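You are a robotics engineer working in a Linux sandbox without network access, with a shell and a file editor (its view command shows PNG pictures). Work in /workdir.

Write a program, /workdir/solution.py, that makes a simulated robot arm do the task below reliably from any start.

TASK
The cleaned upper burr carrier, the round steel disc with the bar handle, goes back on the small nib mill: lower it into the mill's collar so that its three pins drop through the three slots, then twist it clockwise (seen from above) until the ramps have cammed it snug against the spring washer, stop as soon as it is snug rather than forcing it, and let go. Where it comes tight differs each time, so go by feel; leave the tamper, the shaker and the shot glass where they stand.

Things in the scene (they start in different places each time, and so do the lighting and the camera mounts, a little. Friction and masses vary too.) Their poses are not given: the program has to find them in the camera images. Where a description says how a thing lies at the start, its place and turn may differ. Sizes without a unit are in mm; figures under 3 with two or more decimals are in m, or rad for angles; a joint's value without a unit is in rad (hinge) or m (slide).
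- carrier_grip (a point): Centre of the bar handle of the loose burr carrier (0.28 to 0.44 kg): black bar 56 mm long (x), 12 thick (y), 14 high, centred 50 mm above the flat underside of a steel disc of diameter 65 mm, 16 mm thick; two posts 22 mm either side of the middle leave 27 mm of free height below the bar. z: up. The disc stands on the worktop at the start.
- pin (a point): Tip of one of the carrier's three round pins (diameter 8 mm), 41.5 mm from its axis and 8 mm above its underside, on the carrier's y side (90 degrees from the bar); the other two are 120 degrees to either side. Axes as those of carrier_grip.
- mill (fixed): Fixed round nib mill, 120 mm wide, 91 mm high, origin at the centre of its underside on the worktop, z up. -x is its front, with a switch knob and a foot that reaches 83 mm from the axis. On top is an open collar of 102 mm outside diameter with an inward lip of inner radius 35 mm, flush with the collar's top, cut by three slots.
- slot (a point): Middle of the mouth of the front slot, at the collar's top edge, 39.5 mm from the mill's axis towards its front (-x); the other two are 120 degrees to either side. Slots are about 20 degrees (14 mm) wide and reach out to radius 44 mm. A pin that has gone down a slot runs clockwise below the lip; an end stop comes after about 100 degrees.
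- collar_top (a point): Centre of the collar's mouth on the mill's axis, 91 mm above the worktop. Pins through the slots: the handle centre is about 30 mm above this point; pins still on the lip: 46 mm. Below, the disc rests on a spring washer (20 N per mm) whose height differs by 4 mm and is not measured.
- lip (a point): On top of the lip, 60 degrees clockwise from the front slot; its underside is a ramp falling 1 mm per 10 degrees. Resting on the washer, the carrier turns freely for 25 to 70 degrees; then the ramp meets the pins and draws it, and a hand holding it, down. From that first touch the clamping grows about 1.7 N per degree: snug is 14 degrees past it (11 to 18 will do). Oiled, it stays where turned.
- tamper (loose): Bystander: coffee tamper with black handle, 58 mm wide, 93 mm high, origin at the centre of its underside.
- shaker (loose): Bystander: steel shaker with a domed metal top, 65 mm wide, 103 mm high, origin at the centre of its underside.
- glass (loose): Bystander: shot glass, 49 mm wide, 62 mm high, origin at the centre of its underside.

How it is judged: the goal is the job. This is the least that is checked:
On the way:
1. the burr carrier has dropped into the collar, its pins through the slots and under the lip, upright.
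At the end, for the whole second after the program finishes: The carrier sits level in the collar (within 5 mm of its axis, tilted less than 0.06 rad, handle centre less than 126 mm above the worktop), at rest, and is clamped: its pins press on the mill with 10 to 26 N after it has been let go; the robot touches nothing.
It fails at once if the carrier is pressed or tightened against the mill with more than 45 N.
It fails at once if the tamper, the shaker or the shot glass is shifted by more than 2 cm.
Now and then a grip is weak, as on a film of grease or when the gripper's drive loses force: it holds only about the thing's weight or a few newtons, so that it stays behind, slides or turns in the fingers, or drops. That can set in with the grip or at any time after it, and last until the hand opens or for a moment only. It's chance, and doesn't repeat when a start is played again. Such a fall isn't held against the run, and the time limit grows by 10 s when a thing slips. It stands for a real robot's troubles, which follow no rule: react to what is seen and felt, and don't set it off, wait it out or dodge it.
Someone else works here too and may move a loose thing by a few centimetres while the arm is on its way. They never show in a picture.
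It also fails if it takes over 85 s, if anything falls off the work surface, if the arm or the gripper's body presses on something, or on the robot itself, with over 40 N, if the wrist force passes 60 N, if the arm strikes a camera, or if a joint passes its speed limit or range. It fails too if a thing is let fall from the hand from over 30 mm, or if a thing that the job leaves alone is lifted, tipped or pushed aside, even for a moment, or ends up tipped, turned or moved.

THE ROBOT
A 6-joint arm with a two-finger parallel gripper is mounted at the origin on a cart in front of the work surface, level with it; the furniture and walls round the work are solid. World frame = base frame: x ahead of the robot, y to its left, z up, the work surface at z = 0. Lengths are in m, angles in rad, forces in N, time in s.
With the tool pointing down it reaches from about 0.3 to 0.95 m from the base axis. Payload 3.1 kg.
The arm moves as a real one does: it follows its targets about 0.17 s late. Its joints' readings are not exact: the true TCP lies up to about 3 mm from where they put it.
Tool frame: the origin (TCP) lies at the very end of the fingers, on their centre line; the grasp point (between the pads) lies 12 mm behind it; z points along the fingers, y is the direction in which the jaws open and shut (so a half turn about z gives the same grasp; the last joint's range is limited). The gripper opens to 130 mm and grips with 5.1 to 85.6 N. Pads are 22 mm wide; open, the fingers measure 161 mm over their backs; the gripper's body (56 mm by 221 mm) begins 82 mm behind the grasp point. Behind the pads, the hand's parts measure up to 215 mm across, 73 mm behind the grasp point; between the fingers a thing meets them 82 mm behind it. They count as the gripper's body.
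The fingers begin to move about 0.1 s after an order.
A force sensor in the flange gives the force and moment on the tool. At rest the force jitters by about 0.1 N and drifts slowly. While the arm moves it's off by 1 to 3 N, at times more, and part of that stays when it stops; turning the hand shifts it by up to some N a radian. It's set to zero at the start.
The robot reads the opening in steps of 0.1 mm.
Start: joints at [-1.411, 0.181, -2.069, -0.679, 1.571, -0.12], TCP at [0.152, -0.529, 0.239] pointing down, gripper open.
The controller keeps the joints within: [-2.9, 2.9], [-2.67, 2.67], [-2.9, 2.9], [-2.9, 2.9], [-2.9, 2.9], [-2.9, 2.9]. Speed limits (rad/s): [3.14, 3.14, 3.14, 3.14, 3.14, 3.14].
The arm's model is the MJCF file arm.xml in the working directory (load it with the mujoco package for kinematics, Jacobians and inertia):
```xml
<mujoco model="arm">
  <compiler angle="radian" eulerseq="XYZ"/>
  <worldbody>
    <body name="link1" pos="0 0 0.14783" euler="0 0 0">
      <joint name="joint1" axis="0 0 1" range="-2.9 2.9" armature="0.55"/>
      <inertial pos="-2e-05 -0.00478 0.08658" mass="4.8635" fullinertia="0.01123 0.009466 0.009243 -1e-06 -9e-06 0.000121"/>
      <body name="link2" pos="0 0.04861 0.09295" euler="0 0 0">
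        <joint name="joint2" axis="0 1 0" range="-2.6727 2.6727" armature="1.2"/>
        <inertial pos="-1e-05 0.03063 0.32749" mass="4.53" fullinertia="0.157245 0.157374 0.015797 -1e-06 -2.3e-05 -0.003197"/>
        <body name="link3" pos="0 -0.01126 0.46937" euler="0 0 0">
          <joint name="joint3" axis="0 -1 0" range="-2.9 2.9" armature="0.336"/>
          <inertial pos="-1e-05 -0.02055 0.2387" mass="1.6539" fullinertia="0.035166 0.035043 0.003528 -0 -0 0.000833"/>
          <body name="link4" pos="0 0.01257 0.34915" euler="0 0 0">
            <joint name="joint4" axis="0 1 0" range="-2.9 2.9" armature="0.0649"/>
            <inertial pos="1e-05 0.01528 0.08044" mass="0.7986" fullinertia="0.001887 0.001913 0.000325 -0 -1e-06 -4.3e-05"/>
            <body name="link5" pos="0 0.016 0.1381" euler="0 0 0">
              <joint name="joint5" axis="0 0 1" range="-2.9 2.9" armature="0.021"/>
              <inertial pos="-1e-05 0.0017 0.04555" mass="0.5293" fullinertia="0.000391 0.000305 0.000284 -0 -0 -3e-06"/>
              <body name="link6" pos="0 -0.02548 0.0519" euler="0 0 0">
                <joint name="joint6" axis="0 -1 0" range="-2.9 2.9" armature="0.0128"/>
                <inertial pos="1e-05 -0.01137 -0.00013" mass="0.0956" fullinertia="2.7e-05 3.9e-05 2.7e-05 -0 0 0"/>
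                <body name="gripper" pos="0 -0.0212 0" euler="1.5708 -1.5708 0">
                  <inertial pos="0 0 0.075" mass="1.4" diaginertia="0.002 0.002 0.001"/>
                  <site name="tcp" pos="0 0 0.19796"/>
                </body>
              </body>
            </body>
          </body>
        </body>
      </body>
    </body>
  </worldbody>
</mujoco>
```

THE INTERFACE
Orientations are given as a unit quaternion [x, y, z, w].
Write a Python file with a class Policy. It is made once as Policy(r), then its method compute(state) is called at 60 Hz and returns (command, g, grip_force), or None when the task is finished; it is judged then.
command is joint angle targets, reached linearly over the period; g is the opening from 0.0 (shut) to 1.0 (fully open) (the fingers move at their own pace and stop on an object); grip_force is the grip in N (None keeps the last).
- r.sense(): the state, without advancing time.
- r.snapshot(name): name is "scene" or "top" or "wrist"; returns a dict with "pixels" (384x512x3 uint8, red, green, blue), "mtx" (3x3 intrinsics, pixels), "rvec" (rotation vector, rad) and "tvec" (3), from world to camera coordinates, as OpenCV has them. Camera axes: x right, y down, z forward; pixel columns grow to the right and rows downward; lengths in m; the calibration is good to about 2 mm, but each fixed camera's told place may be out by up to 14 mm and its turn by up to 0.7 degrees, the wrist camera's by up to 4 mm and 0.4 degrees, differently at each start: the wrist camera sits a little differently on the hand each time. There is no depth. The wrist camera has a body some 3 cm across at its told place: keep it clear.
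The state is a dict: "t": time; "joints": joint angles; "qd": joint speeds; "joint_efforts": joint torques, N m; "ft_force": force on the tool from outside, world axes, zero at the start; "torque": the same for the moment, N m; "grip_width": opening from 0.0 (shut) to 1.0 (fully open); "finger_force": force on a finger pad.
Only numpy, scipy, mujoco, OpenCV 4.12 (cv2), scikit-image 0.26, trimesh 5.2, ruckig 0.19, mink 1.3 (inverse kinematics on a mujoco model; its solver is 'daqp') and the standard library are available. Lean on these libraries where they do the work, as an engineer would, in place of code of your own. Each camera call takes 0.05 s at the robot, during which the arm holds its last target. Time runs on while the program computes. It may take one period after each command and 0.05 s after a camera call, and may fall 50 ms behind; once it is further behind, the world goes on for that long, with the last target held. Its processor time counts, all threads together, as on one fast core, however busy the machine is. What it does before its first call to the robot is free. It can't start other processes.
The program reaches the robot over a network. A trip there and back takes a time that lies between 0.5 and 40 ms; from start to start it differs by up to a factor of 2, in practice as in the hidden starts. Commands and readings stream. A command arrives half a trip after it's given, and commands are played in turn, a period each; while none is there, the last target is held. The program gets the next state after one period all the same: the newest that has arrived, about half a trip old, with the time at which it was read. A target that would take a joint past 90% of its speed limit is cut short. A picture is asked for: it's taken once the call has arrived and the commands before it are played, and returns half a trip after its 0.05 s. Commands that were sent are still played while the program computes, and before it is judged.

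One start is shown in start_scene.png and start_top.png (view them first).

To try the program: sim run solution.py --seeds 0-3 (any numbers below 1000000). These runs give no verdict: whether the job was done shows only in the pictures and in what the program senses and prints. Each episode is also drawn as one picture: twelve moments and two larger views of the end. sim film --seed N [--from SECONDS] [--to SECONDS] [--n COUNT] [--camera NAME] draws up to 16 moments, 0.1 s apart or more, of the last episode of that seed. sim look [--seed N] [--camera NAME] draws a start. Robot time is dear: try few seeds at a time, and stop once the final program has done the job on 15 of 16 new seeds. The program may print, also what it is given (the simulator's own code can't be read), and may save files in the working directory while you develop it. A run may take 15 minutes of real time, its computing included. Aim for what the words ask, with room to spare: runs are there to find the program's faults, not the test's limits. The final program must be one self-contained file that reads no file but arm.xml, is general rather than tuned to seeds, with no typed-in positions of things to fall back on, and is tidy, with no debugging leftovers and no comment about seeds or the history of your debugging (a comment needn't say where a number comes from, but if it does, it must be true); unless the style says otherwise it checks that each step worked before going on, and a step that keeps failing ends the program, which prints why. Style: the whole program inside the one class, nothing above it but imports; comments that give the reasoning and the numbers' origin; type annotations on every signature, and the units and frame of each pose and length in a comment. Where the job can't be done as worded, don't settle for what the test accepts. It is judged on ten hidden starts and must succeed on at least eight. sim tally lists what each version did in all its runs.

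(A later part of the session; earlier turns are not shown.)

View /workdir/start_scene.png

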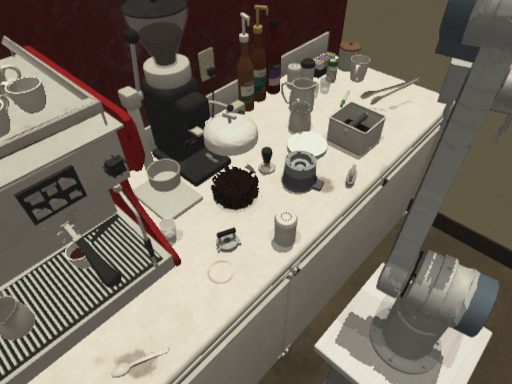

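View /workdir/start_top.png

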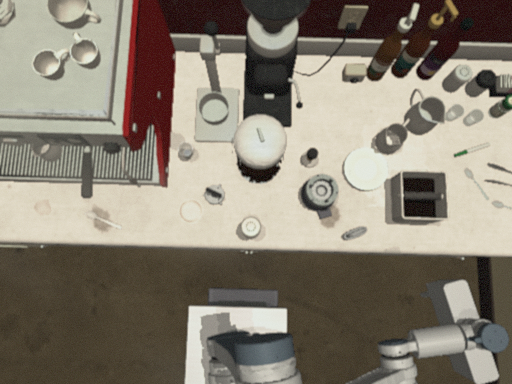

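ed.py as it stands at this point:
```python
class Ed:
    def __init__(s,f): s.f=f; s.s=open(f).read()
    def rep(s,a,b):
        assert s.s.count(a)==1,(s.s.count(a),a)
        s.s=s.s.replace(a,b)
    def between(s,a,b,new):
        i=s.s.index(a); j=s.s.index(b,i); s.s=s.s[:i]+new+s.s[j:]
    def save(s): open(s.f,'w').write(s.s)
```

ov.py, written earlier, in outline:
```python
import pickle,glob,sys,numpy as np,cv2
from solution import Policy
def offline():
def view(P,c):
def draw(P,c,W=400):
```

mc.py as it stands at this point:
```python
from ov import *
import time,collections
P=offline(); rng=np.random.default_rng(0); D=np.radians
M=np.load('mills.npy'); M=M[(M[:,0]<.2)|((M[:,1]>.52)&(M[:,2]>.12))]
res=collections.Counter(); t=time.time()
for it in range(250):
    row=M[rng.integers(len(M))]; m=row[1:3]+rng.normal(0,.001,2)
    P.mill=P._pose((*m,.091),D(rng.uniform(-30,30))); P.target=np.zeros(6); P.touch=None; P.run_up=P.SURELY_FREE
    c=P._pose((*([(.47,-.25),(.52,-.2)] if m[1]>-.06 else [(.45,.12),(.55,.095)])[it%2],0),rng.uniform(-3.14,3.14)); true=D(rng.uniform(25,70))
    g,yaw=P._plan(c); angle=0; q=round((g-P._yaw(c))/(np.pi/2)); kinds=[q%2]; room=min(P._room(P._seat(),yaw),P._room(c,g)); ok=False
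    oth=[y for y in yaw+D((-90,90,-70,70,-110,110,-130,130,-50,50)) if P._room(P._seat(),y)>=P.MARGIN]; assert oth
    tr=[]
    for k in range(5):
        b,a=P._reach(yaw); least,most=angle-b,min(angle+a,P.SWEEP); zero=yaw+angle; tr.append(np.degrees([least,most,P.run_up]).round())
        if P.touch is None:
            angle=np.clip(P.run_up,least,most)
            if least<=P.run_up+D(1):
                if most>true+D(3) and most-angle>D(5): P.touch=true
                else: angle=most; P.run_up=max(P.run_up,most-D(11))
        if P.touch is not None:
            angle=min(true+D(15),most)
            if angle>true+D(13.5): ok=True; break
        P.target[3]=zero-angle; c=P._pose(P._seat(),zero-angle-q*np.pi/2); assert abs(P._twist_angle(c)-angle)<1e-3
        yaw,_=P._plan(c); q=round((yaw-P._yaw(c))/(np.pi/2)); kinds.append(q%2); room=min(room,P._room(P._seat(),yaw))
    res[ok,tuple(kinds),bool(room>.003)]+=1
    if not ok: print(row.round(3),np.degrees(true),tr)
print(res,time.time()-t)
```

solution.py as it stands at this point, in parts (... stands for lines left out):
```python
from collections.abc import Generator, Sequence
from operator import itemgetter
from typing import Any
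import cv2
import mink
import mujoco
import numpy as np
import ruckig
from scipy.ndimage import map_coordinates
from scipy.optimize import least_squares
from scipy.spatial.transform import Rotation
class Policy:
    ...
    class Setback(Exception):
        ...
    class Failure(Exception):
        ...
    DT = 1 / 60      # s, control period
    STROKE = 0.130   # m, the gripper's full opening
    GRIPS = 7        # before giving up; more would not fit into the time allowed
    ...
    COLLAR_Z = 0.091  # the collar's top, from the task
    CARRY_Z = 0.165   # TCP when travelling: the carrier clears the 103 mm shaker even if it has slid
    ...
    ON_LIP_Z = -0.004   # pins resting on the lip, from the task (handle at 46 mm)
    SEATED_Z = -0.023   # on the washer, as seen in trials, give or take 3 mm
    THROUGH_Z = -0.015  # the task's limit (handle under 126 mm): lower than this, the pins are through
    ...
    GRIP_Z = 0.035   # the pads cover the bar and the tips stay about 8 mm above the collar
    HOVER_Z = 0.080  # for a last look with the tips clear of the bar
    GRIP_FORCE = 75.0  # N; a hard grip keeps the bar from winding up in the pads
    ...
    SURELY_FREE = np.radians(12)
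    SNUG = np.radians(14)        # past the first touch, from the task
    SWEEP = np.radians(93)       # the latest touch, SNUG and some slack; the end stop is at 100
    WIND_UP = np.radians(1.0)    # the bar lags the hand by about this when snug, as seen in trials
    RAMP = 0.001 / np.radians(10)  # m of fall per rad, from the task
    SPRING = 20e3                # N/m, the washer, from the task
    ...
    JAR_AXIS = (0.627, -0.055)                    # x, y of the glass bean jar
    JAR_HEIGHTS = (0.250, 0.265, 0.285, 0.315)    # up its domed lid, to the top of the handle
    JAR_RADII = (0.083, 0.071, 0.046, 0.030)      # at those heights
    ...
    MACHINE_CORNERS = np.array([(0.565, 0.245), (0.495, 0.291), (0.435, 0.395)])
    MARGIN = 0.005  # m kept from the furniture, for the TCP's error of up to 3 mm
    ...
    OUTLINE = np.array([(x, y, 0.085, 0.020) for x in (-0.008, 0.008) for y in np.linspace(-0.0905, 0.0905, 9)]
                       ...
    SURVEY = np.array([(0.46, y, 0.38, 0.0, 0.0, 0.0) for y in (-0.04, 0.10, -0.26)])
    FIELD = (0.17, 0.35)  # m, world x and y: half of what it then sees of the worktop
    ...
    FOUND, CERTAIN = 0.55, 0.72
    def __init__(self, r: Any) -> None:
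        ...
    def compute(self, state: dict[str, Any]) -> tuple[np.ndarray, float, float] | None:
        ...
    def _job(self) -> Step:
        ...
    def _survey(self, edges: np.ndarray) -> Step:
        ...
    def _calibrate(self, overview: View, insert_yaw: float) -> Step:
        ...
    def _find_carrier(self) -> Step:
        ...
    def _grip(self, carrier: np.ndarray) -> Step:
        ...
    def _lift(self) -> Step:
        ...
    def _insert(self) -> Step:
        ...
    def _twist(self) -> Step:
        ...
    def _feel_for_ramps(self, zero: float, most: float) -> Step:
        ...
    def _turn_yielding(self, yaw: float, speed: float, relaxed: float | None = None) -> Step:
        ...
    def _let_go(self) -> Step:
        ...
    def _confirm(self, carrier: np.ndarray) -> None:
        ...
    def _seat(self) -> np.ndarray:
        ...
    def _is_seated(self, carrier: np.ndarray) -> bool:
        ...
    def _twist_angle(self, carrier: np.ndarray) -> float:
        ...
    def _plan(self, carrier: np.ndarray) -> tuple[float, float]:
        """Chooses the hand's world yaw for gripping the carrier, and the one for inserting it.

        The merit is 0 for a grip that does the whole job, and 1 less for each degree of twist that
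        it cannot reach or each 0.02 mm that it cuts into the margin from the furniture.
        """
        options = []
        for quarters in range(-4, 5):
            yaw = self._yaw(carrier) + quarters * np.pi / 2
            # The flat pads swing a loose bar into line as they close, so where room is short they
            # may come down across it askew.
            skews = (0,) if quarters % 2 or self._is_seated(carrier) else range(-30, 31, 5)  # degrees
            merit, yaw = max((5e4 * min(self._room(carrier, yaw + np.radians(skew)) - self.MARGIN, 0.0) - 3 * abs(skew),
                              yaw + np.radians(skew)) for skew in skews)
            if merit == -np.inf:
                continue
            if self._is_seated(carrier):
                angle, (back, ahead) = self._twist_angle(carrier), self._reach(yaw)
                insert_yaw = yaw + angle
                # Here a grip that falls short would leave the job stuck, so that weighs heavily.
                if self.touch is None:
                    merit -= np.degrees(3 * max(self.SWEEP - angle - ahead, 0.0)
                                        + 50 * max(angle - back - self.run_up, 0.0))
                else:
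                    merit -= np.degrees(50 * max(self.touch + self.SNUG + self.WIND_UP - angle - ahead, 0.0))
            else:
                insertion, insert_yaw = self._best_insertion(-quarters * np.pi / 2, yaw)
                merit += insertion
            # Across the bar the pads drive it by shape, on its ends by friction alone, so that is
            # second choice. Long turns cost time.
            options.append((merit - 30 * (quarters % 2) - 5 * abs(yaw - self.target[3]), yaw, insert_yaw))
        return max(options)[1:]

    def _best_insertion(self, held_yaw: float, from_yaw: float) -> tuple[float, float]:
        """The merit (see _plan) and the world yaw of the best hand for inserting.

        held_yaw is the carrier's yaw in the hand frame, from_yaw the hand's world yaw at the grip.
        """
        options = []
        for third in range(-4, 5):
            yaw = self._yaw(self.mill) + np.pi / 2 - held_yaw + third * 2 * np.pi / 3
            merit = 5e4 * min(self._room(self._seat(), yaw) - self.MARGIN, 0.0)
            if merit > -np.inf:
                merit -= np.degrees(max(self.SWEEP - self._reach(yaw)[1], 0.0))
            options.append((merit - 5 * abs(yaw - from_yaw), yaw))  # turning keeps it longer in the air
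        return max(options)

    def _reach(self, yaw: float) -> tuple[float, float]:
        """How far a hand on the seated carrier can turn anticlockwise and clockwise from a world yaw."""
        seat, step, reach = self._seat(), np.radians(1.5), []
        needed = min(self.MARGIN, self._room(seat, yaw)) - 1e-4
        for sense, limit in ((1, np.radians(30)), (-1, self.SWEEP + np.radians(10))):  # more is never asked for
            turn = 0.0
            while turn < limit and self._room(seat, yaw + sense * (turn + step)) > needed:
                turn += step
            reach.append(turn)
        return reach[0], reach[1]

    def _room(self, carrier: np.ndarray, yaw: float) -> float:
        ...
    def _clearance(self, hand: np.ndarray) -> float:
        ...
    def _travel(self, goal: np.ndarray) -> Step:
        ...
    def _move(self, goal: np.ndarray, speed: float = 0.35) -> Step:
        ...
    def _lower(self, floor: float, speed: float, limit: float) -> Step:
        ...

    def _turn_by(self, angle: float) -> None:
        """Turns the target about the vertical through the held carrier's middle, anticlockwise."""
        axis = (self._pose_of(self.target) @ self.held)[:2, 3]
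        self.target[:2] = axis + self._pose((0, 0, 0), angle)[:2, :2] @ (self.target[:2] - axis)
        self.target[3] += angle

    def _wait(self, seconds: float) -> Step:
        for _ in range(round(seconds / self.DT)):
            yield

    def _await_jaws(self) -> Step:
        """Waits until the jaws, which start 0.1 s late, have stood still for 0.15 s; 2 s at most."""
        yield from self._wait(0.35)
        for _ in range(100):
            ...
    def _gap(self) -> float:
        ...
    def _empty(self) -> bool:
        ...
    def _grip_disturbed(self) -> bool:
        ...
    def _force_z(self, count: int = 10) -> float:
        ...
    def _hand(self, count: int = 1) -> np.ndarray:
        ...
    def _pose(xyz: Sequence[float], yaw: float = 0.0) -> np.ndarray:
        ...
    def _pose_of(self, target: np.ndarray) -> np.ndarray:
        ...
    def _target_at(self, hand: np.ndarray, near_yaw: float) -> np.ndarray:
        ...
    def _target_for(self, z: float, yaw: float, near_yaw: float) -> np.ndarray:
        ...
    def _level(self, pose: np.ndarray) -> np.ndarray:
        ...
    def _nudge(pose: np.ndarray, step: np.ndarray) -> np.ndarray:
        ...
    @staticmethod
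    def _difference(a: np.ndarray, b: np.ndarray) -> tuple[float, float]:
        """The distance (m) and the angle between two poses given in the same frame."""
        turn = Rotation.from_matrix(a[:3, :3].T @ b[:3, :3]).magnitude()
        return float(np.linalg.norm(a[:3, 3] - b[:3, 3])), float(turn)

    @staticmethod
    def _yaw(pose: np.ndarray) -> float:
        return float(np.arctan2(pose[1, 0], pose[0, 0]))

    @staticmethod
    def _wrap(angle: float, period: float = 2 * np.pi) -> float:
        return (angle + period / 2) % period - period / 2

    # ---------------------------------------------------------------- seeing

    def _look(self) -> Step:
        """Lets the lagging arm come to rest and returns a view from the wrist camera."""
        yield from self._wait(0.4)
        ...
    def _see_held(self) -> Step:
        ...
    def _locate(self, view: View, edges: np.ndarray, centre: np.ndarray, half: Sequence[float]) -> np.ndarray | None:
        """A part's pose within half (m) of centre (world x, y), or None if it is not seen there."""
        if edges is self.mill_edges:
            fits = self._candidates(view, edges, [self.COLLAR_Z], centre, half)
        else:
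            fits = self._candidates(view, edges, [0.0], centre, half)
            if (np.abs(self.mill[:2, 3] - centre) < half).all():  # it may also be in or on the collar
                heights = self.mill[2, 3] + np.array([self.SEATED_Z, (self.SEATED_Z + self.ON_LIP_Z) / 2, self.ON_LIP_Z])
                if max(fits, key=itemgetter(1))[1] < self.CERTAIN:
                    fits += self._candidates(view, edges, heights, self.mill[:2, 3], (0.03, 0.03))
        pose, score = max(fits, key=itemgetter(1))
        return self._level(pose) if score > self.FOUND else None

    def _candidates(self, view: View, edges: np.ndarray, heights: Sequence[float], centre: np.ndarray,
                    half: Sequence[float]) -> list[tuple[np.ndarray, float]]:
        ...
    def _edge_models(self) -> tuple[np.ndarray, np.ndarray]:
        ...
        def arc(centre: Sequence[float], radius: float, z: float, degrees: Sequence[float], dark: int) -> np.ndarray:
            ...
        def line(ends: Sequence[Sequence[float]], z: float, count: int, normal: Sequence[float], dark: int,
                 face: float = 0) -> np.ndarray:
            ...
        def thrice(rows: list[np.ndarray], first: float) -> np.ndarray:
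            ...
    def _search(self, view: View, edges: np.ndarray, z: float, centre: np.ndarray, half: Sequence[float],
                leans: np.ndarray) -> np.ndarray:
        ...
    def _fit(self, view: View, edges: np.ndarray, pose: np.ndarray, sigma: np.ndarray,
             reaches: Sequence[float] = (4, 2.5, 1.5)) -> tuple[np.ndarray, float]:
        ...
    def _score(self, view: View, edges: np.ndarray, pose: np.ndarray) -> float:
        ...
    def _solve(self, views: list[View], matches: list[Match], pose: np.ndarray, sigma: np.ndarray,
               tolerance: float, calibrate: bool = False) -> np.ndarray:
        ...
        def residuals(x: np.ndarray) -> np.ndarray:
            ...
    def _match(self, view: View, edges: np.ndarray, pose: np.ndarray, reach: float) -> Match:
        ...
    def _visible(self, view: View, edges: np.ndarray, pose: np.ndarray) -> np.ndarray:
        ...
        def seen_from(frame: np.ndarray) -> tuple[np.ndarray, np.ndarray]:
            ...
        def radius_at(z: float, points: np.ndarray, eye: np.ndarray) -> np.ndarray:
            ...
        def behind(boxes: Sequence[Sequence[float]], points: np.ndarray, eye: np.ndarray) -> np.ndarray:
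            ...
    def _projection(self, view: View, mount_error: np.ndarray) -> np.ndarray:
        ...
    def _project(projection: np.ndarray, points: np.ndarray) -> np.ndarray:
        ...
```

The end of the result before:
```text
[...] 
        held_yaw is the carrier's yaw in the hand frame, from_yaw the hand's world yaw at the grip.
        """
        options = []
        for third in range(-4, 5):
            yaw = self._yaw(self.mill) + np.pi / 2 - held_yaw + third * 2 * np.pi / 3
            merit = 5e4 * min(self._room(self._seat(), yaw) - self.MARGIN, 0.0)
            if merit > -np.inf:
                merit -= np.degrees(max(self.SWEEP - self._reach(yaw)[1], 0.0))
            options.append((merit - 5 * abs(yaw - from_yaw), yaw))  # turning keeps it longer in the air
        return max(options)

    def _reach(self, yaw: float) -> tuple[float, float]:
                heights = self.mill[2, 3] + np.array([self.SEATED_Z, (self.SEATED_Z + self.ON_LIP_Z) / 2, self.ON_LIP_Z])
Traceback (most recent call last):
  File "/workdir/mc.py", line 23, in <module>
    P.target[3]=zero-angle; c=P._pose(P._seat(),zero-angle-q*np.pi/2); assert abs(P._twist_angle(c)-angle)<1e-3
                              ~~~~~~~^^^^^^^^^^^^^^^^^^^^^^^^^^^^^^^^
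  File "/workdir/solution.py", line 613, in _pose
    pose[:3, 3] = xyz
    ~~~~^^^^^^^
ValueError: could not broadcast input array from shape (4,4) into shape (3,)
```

```bash
cd /workdir; python - <<'E'
from ed import Ed
e=Ed('solution.py')
e.rep("heights = self.mill[2, 3] + np.array([self.SEATED_Z, (self.SEATED_Z + self.ON_LIP_Z) / 2, self.ON_LIP_Z])","heights = self.mill[2, 3] + np.linspace(self.SEATED_Z, self.ON_LIP_Z, 3)")
e.rep('''            merit, yaw = max((5e4 * min(self._room(carrier, yaw + np.radians(skew)) - self.MARGIN, 0.0) - 3 * abs(skew),
                              yaw + np.radians(skew)) for skew in skews)
''','''            merit, yaw = max((self._cramped(carrier, yaw + np.radians(skew)) - 3 * abs(skew), yaw + np.radians(skew))
                             for skew in skews)
''')
e.rep("merit = 5e4 * min(self._room(self._seat(), yaw) - self.MARGIN, 0.0)","merit = self._cramped(self._seat(), yaw)")
e.rep('''    def _reach(self''','''    def _cramped(self, carrier: np.ndarray, yaw: float) -> float:
        """The merit (see _plan) lost by a hand at a world yaw on a carrier at this pose; 0 or less."""
        return min(self._room(carrier, yaw) - self.MARGIN, 0.0) / 0.00002

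    def _reach(self''')
e.rep('''    def _wait(self, seconds: float) -> Step:
''','''    def _wait(self, seconds: float) -> Step:
        """Holds the target for a while."""
''')
e.rep('''    def _yaw(pose: np.ndarray) -> float:
''','''    def _yaw(pose: np.ndarray) -> float:
        """The heading of a pose's x axis in the frame that the pose is given in."""
''')
e.rep('''period: float = 2 * np.pi) -> float:
''','''period: float = 2 * np.pi) -> float:
        """The angle brought to within half a period of zero."""
''')
e.save()
E
sed -i 's/c=P._pose(P._seat(),/c=P._pose(P._seat()[:3,3],/' mc.py; python mc.py; sim run solution.py --seeds 1000-1003
```

```text
Counter({(True, (0,), True): 189, (True, (1,), True): 43, (True, (0, 1), True): 14, (True, (0, 0), True): 3, (True, (1, 0), True): 1}) 18.91831350326538
seed 1000: ran (34.38 s, 0.78 s of it while the program computed)
  peaks (forces smoothed over 0.04 s; joint_speed as a share of its limit): {'wrist_N': 5.09, 'joint_speed': 0.48}; upsets: ['carrier was moved 30 mm at 7.9 s']
  printed:
    Done: first touch at 58.2 degrees, left 13.9 past it; by the washer's travel it clamps with 20.8 N.
seed 1001: ran (36.46 s, 0.88 s of it while the program computed)
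  peaks (forces smoothed over 0.04 s; joint_speed as a share of its limit): {'wrist_N': 5.24, 'joint_speed': 0.58}; upsets: ['carrier was moved 31 mm at 8.6 s']
  printed:
    Done: first touch at 25.0 degrees, left 14.4 past it; by the washer's travel it clamps with 20.0 N.
seed 1002: ran (31.37 s, 0.73 s of it while the program computed)
  peaks (forces smoothed over 0.04 s; joint_speed as a share of its limit): {'wrist_N': 5.1, 'joint_speed': 0.48}
  printed:
    Done: first touch at 54.2 degrees, left 14.1 past it; by the washer's travel it clamps with 22.7 N.
seed 1003: ran (33.55 s, 0.82 s of it while the program computed)
  peaks (forces smoothed over 0.04 s; joint_speed as a share of its limit): {'wrist_N': 6.29, 'joint_speed': 0.67}; upsets: ['carrier was moved 34 mm at 7.3 s']
  printed:
    Done: first touch at 62.3 degrees, left 14.0 past it; by the washer's travel it clamps with 20.6 N.
seed 1000 drawn, picture: /workdir/pics/film_29_1000.png
seed 1001 drawn, picture: /workdir/pics/film_29_1001.png
seed 1002 drawn, picture: /workdir/pics/film_29_1002.png
seed 1003 drawn, picture: /workdir/pics/film_29_1003.png
4 run
```

View /workdir/pics/film_29_1001.png

```bash
cd /workdir; sim run solution.py --seeds 1004-1007 | grep -v drawn
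```

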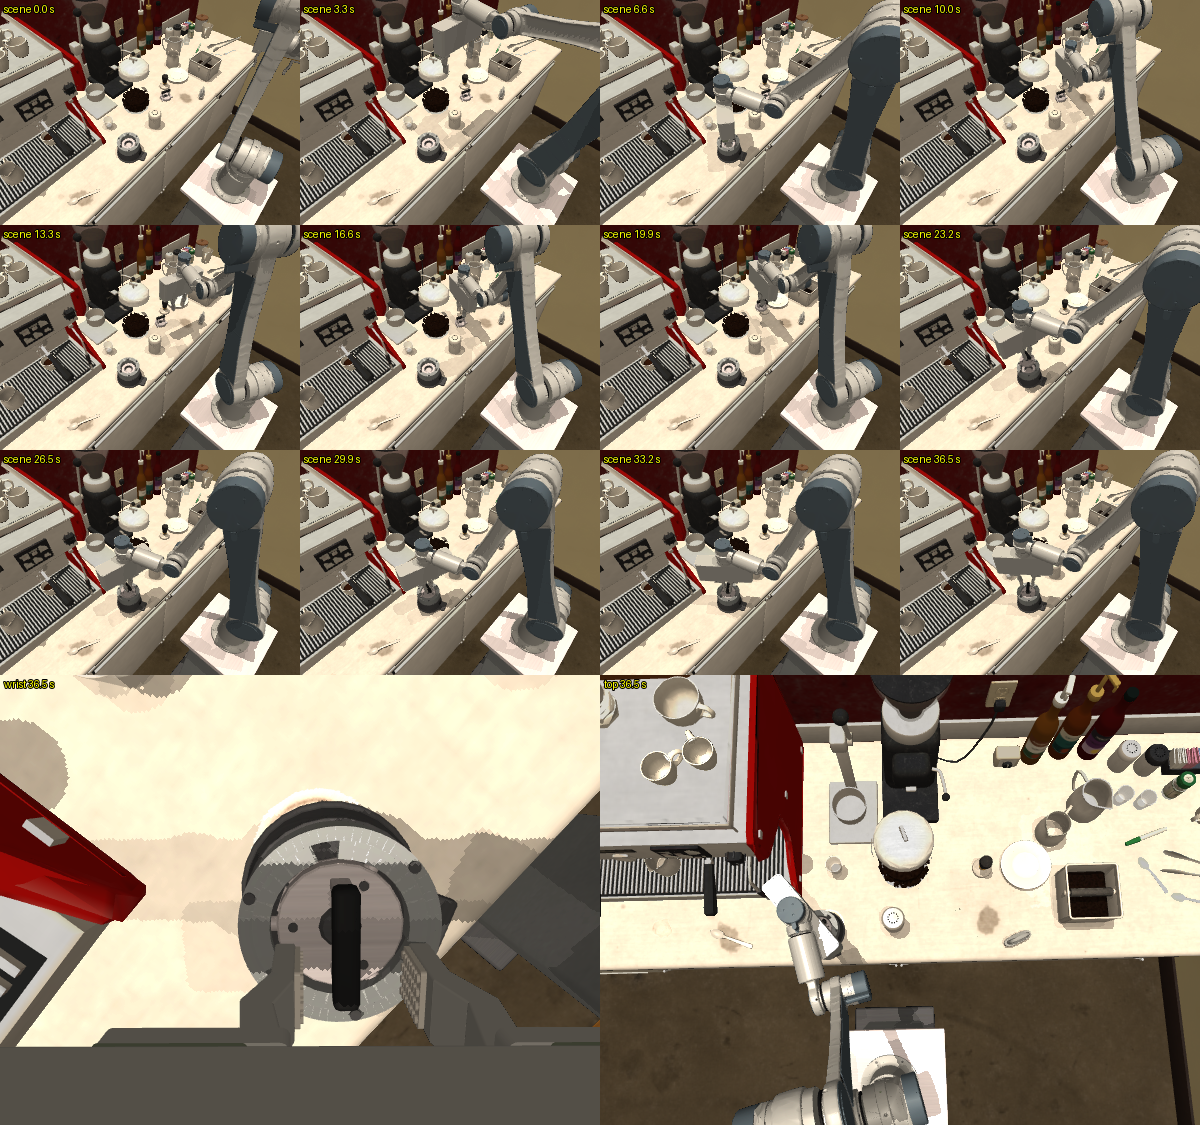

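```text
seed 1004: ran (34.59 s, 0.85 s of it while the program computed)
  peaks (forces smoothed over 0.04 s; joint_speed as a share of its limit): {'wrist_N': 7.63, 'joint_speed': 0.57}; upsets: ['carrier was moved 32 mm at 7.5 s']
  printed:
    Done: first touch at 58.8 degrees, left 14.1 past it; by the washer's travel it clamps with 19.5 N.
seed 1005: ran (32.48 s, 0.78 s of it while the program computed)
  peaks (forces smoothed over 0.04 s; joint_speed as a share of its limit): {'wrist_N': 6.33, 'joint_speed': 0.6}
  printed:
    Done: first touch at 61.6 degrees, left 14.1 past it; by the washer's travel it clamps with 21.9 N.
seed 1006: ran (34.25 s, 0.64 s of it while the program computed)
  peaks (forces smoothed over 0.04 s; joint_speed as a share of its limit): {'wrist_N': 5.03, 'joint_speed': 0.48}; upsets: ['carrier was moved 27 mm at 8.2 s']
  printed:
    Done: first touch at 33.4 degrees, left 14.5 past it; by the washer's travel it clamps with 19.8 N.
seed 1007: ran (7.97 s, 0.6 s of it while the program computed)
  peaks (forces smoothed over 0.04 s; joint_speed as a share of its limit): {'wrist_N': 2.02, 'joint_speed': 0.48}
  printed:
    Giving up: there is no room for the hand where the carrier stands.
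4 run
```

```bash
cd /workdir; cat solution.py devtail.py > dev.py; sim run dev.py --seeds 1007; cp $(ls -t pics/film_*_1007.png | head -1) a.png
```

View /workdir/a.png

```text
seed 1007: ran (7.77 s, 0.39 s of it while the program computed)
  peaks (forces smoothed over 0.04 s; joint_speed as a share of its limit): {'wrist_N': 2.03, 'joint_speed': 0.48}
  printed:
    2.3 mill [ 482.9 -162.3   90.3    0.     0.   -18.1] [0.89]
    2.3 carr [464.3 303.1  -2.8   0.    0.   47.2] [0.89]
    4.3 mill [ 485.6 -162.8   91.3    0.     0.   -18.2] [0.9]
    6.3 mill [ 480.6 -161.3   91.3    0.     0.   -18.2] [0.85]
    6.3 calib [ 482.4 -164.5   91.1    0.     0.   -17.9] [ 2.51  3.89  1.26  5.22  0.52 -5.61 -2.34]
    6.3 carr [461.7 300.7  -2.    0.    0.   47.5] [0.89]
    Giving up: there is no room for the hand where the carrier stands.
    d/r_1799227303099.pk minclear 0.008
seed 1007 drawn, picture: /workdir/pics/film_34_1007.png
1 run
```

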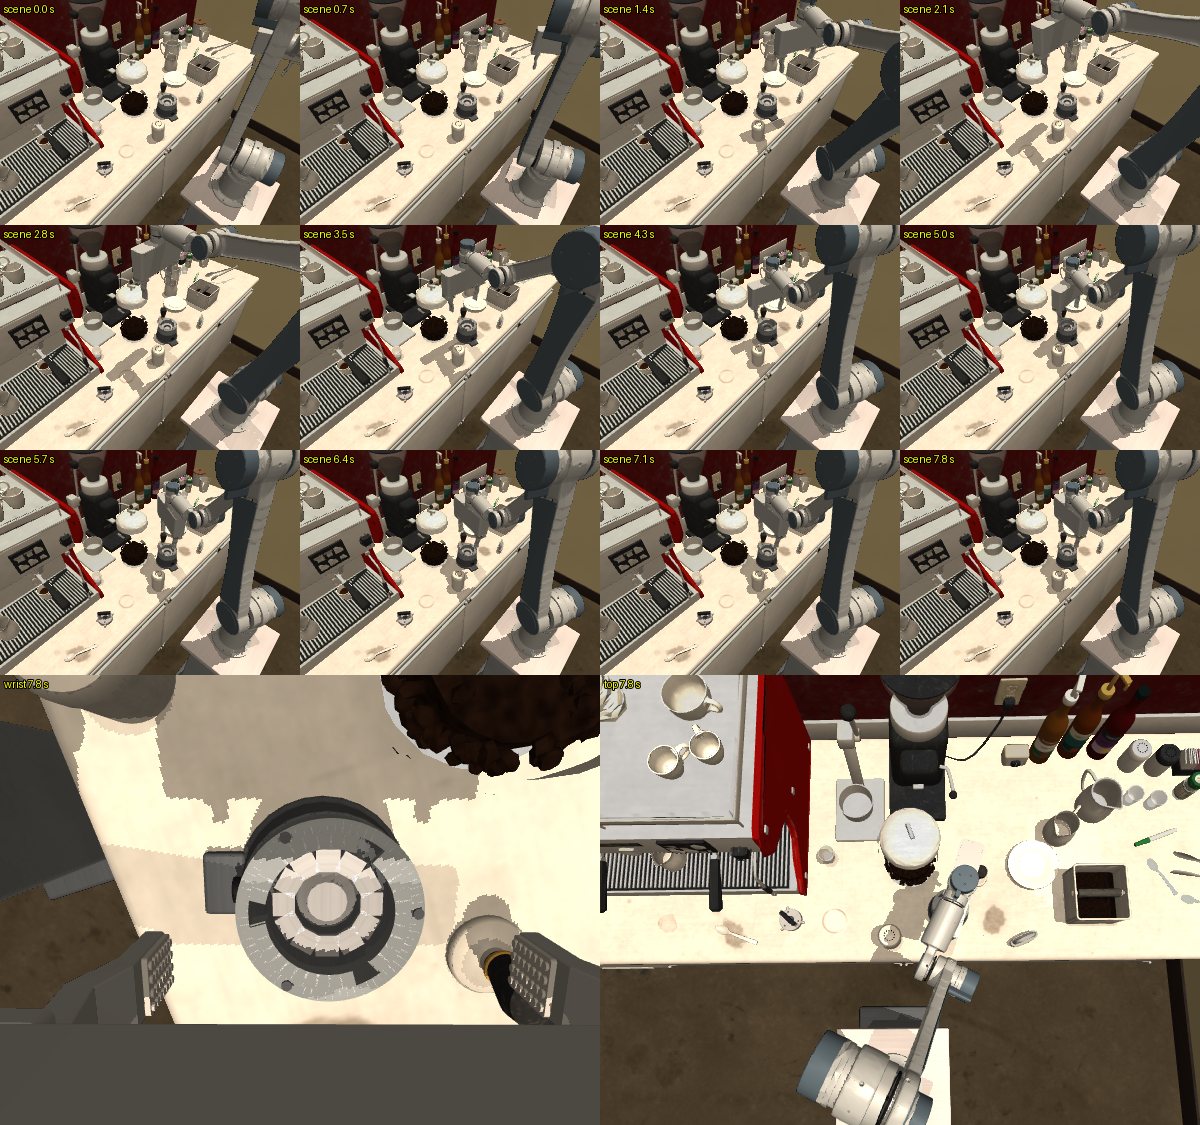

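```bash
cd /workdir; cat > dist2.py <<'E'
from ov import *
o=pickle.load(open(glob.glob('d/p0*')[0],'rb'))['top']; ref=o['pixels'][...,::-1].copy()
G=lambda i:cv2.cvtColor(i,cv2.COLOR_BGR2GRAY)
sift=cv2.SIFT_create(); mask=np.zeros((384,512),np.uint8); mask[40:255]=1
k0,d0=sift.detectAndCompute(G(ref),mask); P=offline(); out=[]; ims=[]
seeds=list(range(1,7))+[None,None]+list(range(7,111))
def find(g):
    c=dict(o,pixels=np.dstack([g]*3),mount=np.zeros(7),mill=np.eye(4),hand=np.eye(4),gap=.1); v=view(P,c)
    return P._search(v,P.carrier_edges,0.,np.array([.47,0]),(.12,.42),np.zeros((1,3))),v
base=find(G(ref))[0][:2,3]; print(base)
for i,s in enumerate(seeds,1):
    if s is None: continue
    im=cv2.imread(f'pics/look_{i}.png'); k,d=sift.detectAndCompute(G(im),mask)
    m=[a for a,b in cv2.BFMatcher().knnMatch(d,d0,2) if a.distance<.75*b.distance]
    A,_=cv2.estimateAffinePartial2D(np.float32([k[a.queryIdx].pt for a in m]),np.float32([k0[a.trainIdx].pt for a in m]),ransacReprojThreshold=2)
    g=cv2.warpAffine(G(im),A,(512,384)); T,v=find(g); x=T[:2,3]-base+(.441,-.2227); out.append((*x,P._yaw(T),s,np.hypot(x[0]-.627,x[1]+.055)))
    u=P._project(P._projection(v,np.zeros(7)),T[None,:3,3])[0]; ims.append(cv2.resize(cv2.getRectSubPix(g,(40,40),tuple(u)),(80,80)))
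out=np.array(out); np.save('cars.npy',out); np.set_printoptions(precision=3,suppress=True)
print(out[np.argsort(-out[:,1])][:22]); print(out[np.argsort(out[:,4])][:12]); print(out.min(0),out.max(0)); cv2.imwrite('a.png',tile(ims,16))
E
python dist2.py
```

View /workdir/a.png

```text
[ 0.448   -0.22575]
[[  0.413   0.301  -2.304  52.      0.415]
 [  0.422   0.274  -2.199  64.      0.388]
 [  0.46    0.262  -0.105  41.      0.358]
 [  0.48    0.253  -0.942  63.      0.342]
 [  0.439   0.243   2.304  15.      0.352]
 [  0.471   0.227  -0.628   9.      0.322]
 [  0.401   0.225  -1.466  88.      0.36 ]
 [  0.464   0.222   2.409  72.      0.321]
 [  0.401   0.211  -2.513 109.      0.349]
 [  0.431   0.204  -0.314  94.      0.325]
 [  0.481   0.204   1.571  42.      0.297]
 [  0.466   0.201  -0.628   7.      0.303]
 [  0.436   0.201  -1.676  39.      0.319]
 [  0.41    0.201  -2.199  32.      0.336]
 [  0.527   0.197  -3.037 106.      0.271]
 [  0.5     0.196   2.199  19.      0.281]
 [  0.514   0.187   1.257  66.      0.267]
 [  0.52    0.178   0.628  97.      0.257]
 [  0.455   0.173   0.105  80.      0.285]
 [  0.492   0.173  -0.628  59.      0.265]
 [  0.469   0.173   0.524  22.      0.277]
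 [  0.425   0.171   2.827  58.      0.303]]
[[  0.542   0.066  -0.942  20.      0.148]
 [  0.536  -0.175   1.78   84.      0.151]
 [  0.576  -0.2     2.199  69.      0.154]
 [  0.527  -0.172  -0.209  47.      0.154]
 [  0.576   0.091  -1.361  98.      0.154]
 [  0.466  -0.076  -2.723  56.      0.163]
 [  0.534   0.082   2.513  14.      0.166]
 [  0.553   0.094  -2.723  81.      0.166]
 [  0.556   0.096  -0.419   1.      0.166]
 [  0.46   -0.037  -2.723  75.      0.168]
 [  0.56    0.099  -0.105 101.      0.168]
 [  0.528   0.082  -2.409  16.      0.169]]
[ 0.378 -0.308 -3.037  1.     0.148] [  0.583   0.301   2.827 110.      0.415]
```

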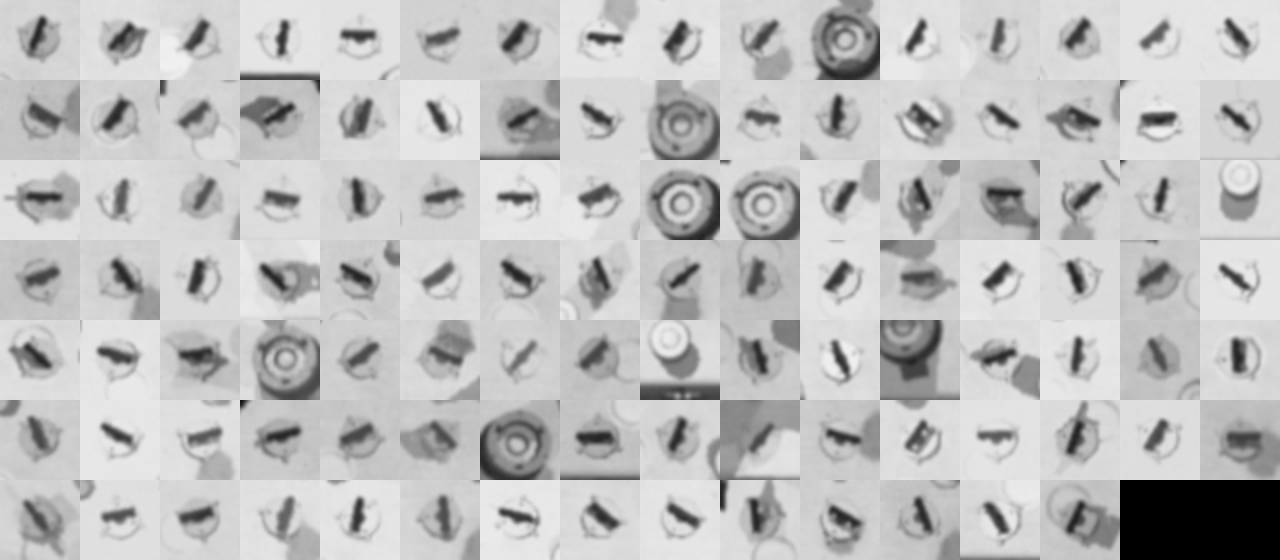

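```bash
cd /workdir; cat > mc2.py <<'E'
from ov import *
from scipy.spatial.transform import Rotation as R
P=offline(); rng=np.random.default_rng(1); C=np.load('cars.npy'); C=np.vstack([C,[[.462,.301,0,0,0]]]); D=np.radians
def room(c,yaw,lean):
    if abs(np.arctan2(c[1,3],c[0,3])-.13-yaw)>2.75: return -1
    L=np.eye(4); L[:3,:3]=R.from_euler('y',lean).as_matrix()
    return P._clearance(c@P._pose((0,0,.05),yaw-P._yaw(c))@L@P._pose((0,0,-.015)))
res=[]
for it in range(1500):
    xy=C[it%len(C),:2].copy()
    if rng.random()<.45: a=rng.uniform(0,6.28); xy+=rng.uniform(.015,.035)*np.array([np.cos(a),np.sin(a)])
    if np.hypot(xy[0]-.627,xy[1]+.055)<.135 or (xy[0]>.475 and xy[1]>.21 and np.hypot(max(.52-xy[0],0),max(.24-xy[1],0))<.045): continue
    c=P._pose((*xy,0),rng.uniform(-3.14,3.14)); r=[]
    for leans in((0,),(-10,10),(-20,20),(-30,30)):
        if r and r[-1]>.005: r.append(r[-1]); continue
        r.append(max(room(c,P._yaw(c)+q*np.pi/2+D(s),D(l)) for q in range(-4,5) for s in ((0,) if q%2 else range(-30,31,10)) for l in leans))
    res.append((*xy,*r))
res=np.array(res); print(len(res),(res[:,2:]<.004).mean(0),(res[:,2:]<0).mean(0)); np.set_printoptions(precision=3,suppress=True); print(res[res[:,2]<.003])
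E
python mc2.py
```

```text
1474 [0.02035278 0.01492537 0.01492537 0.01356852] [0.0156038  0.01221167 0.01356852 0.01289009]
[[ 0.46   0.262  0.    -0.006 -0.006 -0.006]
 [ 0.462  0.301 -0.012 -0.018 -0.024 -0.03 ]
 [ 0.471  0.227 -0.005  0.007  0.007  0.007]
 [ 0.46   0.262  0.    -0.006 -0.01  -0.012]
 [ 0.456  0.328 -0.031 -0.014 -0.022 -0.03 ]
 [ 0.46   0.262  0.    -0.006 -0.009 -0.009]
 [ 0.426  0.332 -0.01   0.012  0.012  0.012]
 [ 0.461  0.261  0.    -0.008 -0.014 -0.019]
 [ 0.462  0.301 -0.036 -0.02  -0.013 -0.013]
 [ 0.417  0.33  -0.004  0.016  0.016  0.016]
 [ 0.446  0.304 -0.007 -0.002 -0.008 -0.013]
 [ 0.474  0.215 -0.     0.016  0.016  0.016]
 [ 0.439  0.276 -0.008  0.004  0.001  0.011]
 [ 0.462  0.301 -0.012 -0.017 -0.022 -0.027]
 [ 0.46   0.262  0.    -0.008 -0.014 -0.019]
 [ 0.462  0.301 -0.012 -0.015 -0.017 -0.02 ]
 [ 0.48  -0.069 -0.012  0.002  0.007  0.007]
 [ 0.462  0.301 -0.029 -0.02  -0.025 -0.013]
 [ 0.432  0.309 -0.017  0.004 -0.     0.009]
 [ 0.476 -0.017 -0.013  0.013  0.013  0.013]
 [ 0.462  0.301 -0.012 -0.017 -0.022 -0.027]
 [ 0.47   0.254 -0.015 -0.015 -0.014 -0.014]
 [ 0.462  0.301 -0.012 -0.015 -0.013 -0.012]
 [ 0.46   0.262 -0.005 -0.006 -0.008 -0.008]
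 [ 0.468  0.284 -0.017 -0.017 -0.016 -0.017]
 [ 0.413  0.301  0.003  0.015  0.015  0.015]
 [ 0.447  0.324 -0.01  -0.004 -0.011 -0.017]
 [ 0.446  0.292 -0.002  0.001  0.     0.003]
 [ 0.442  0.272 -0.008  0.004  0.008  0.008]]
```

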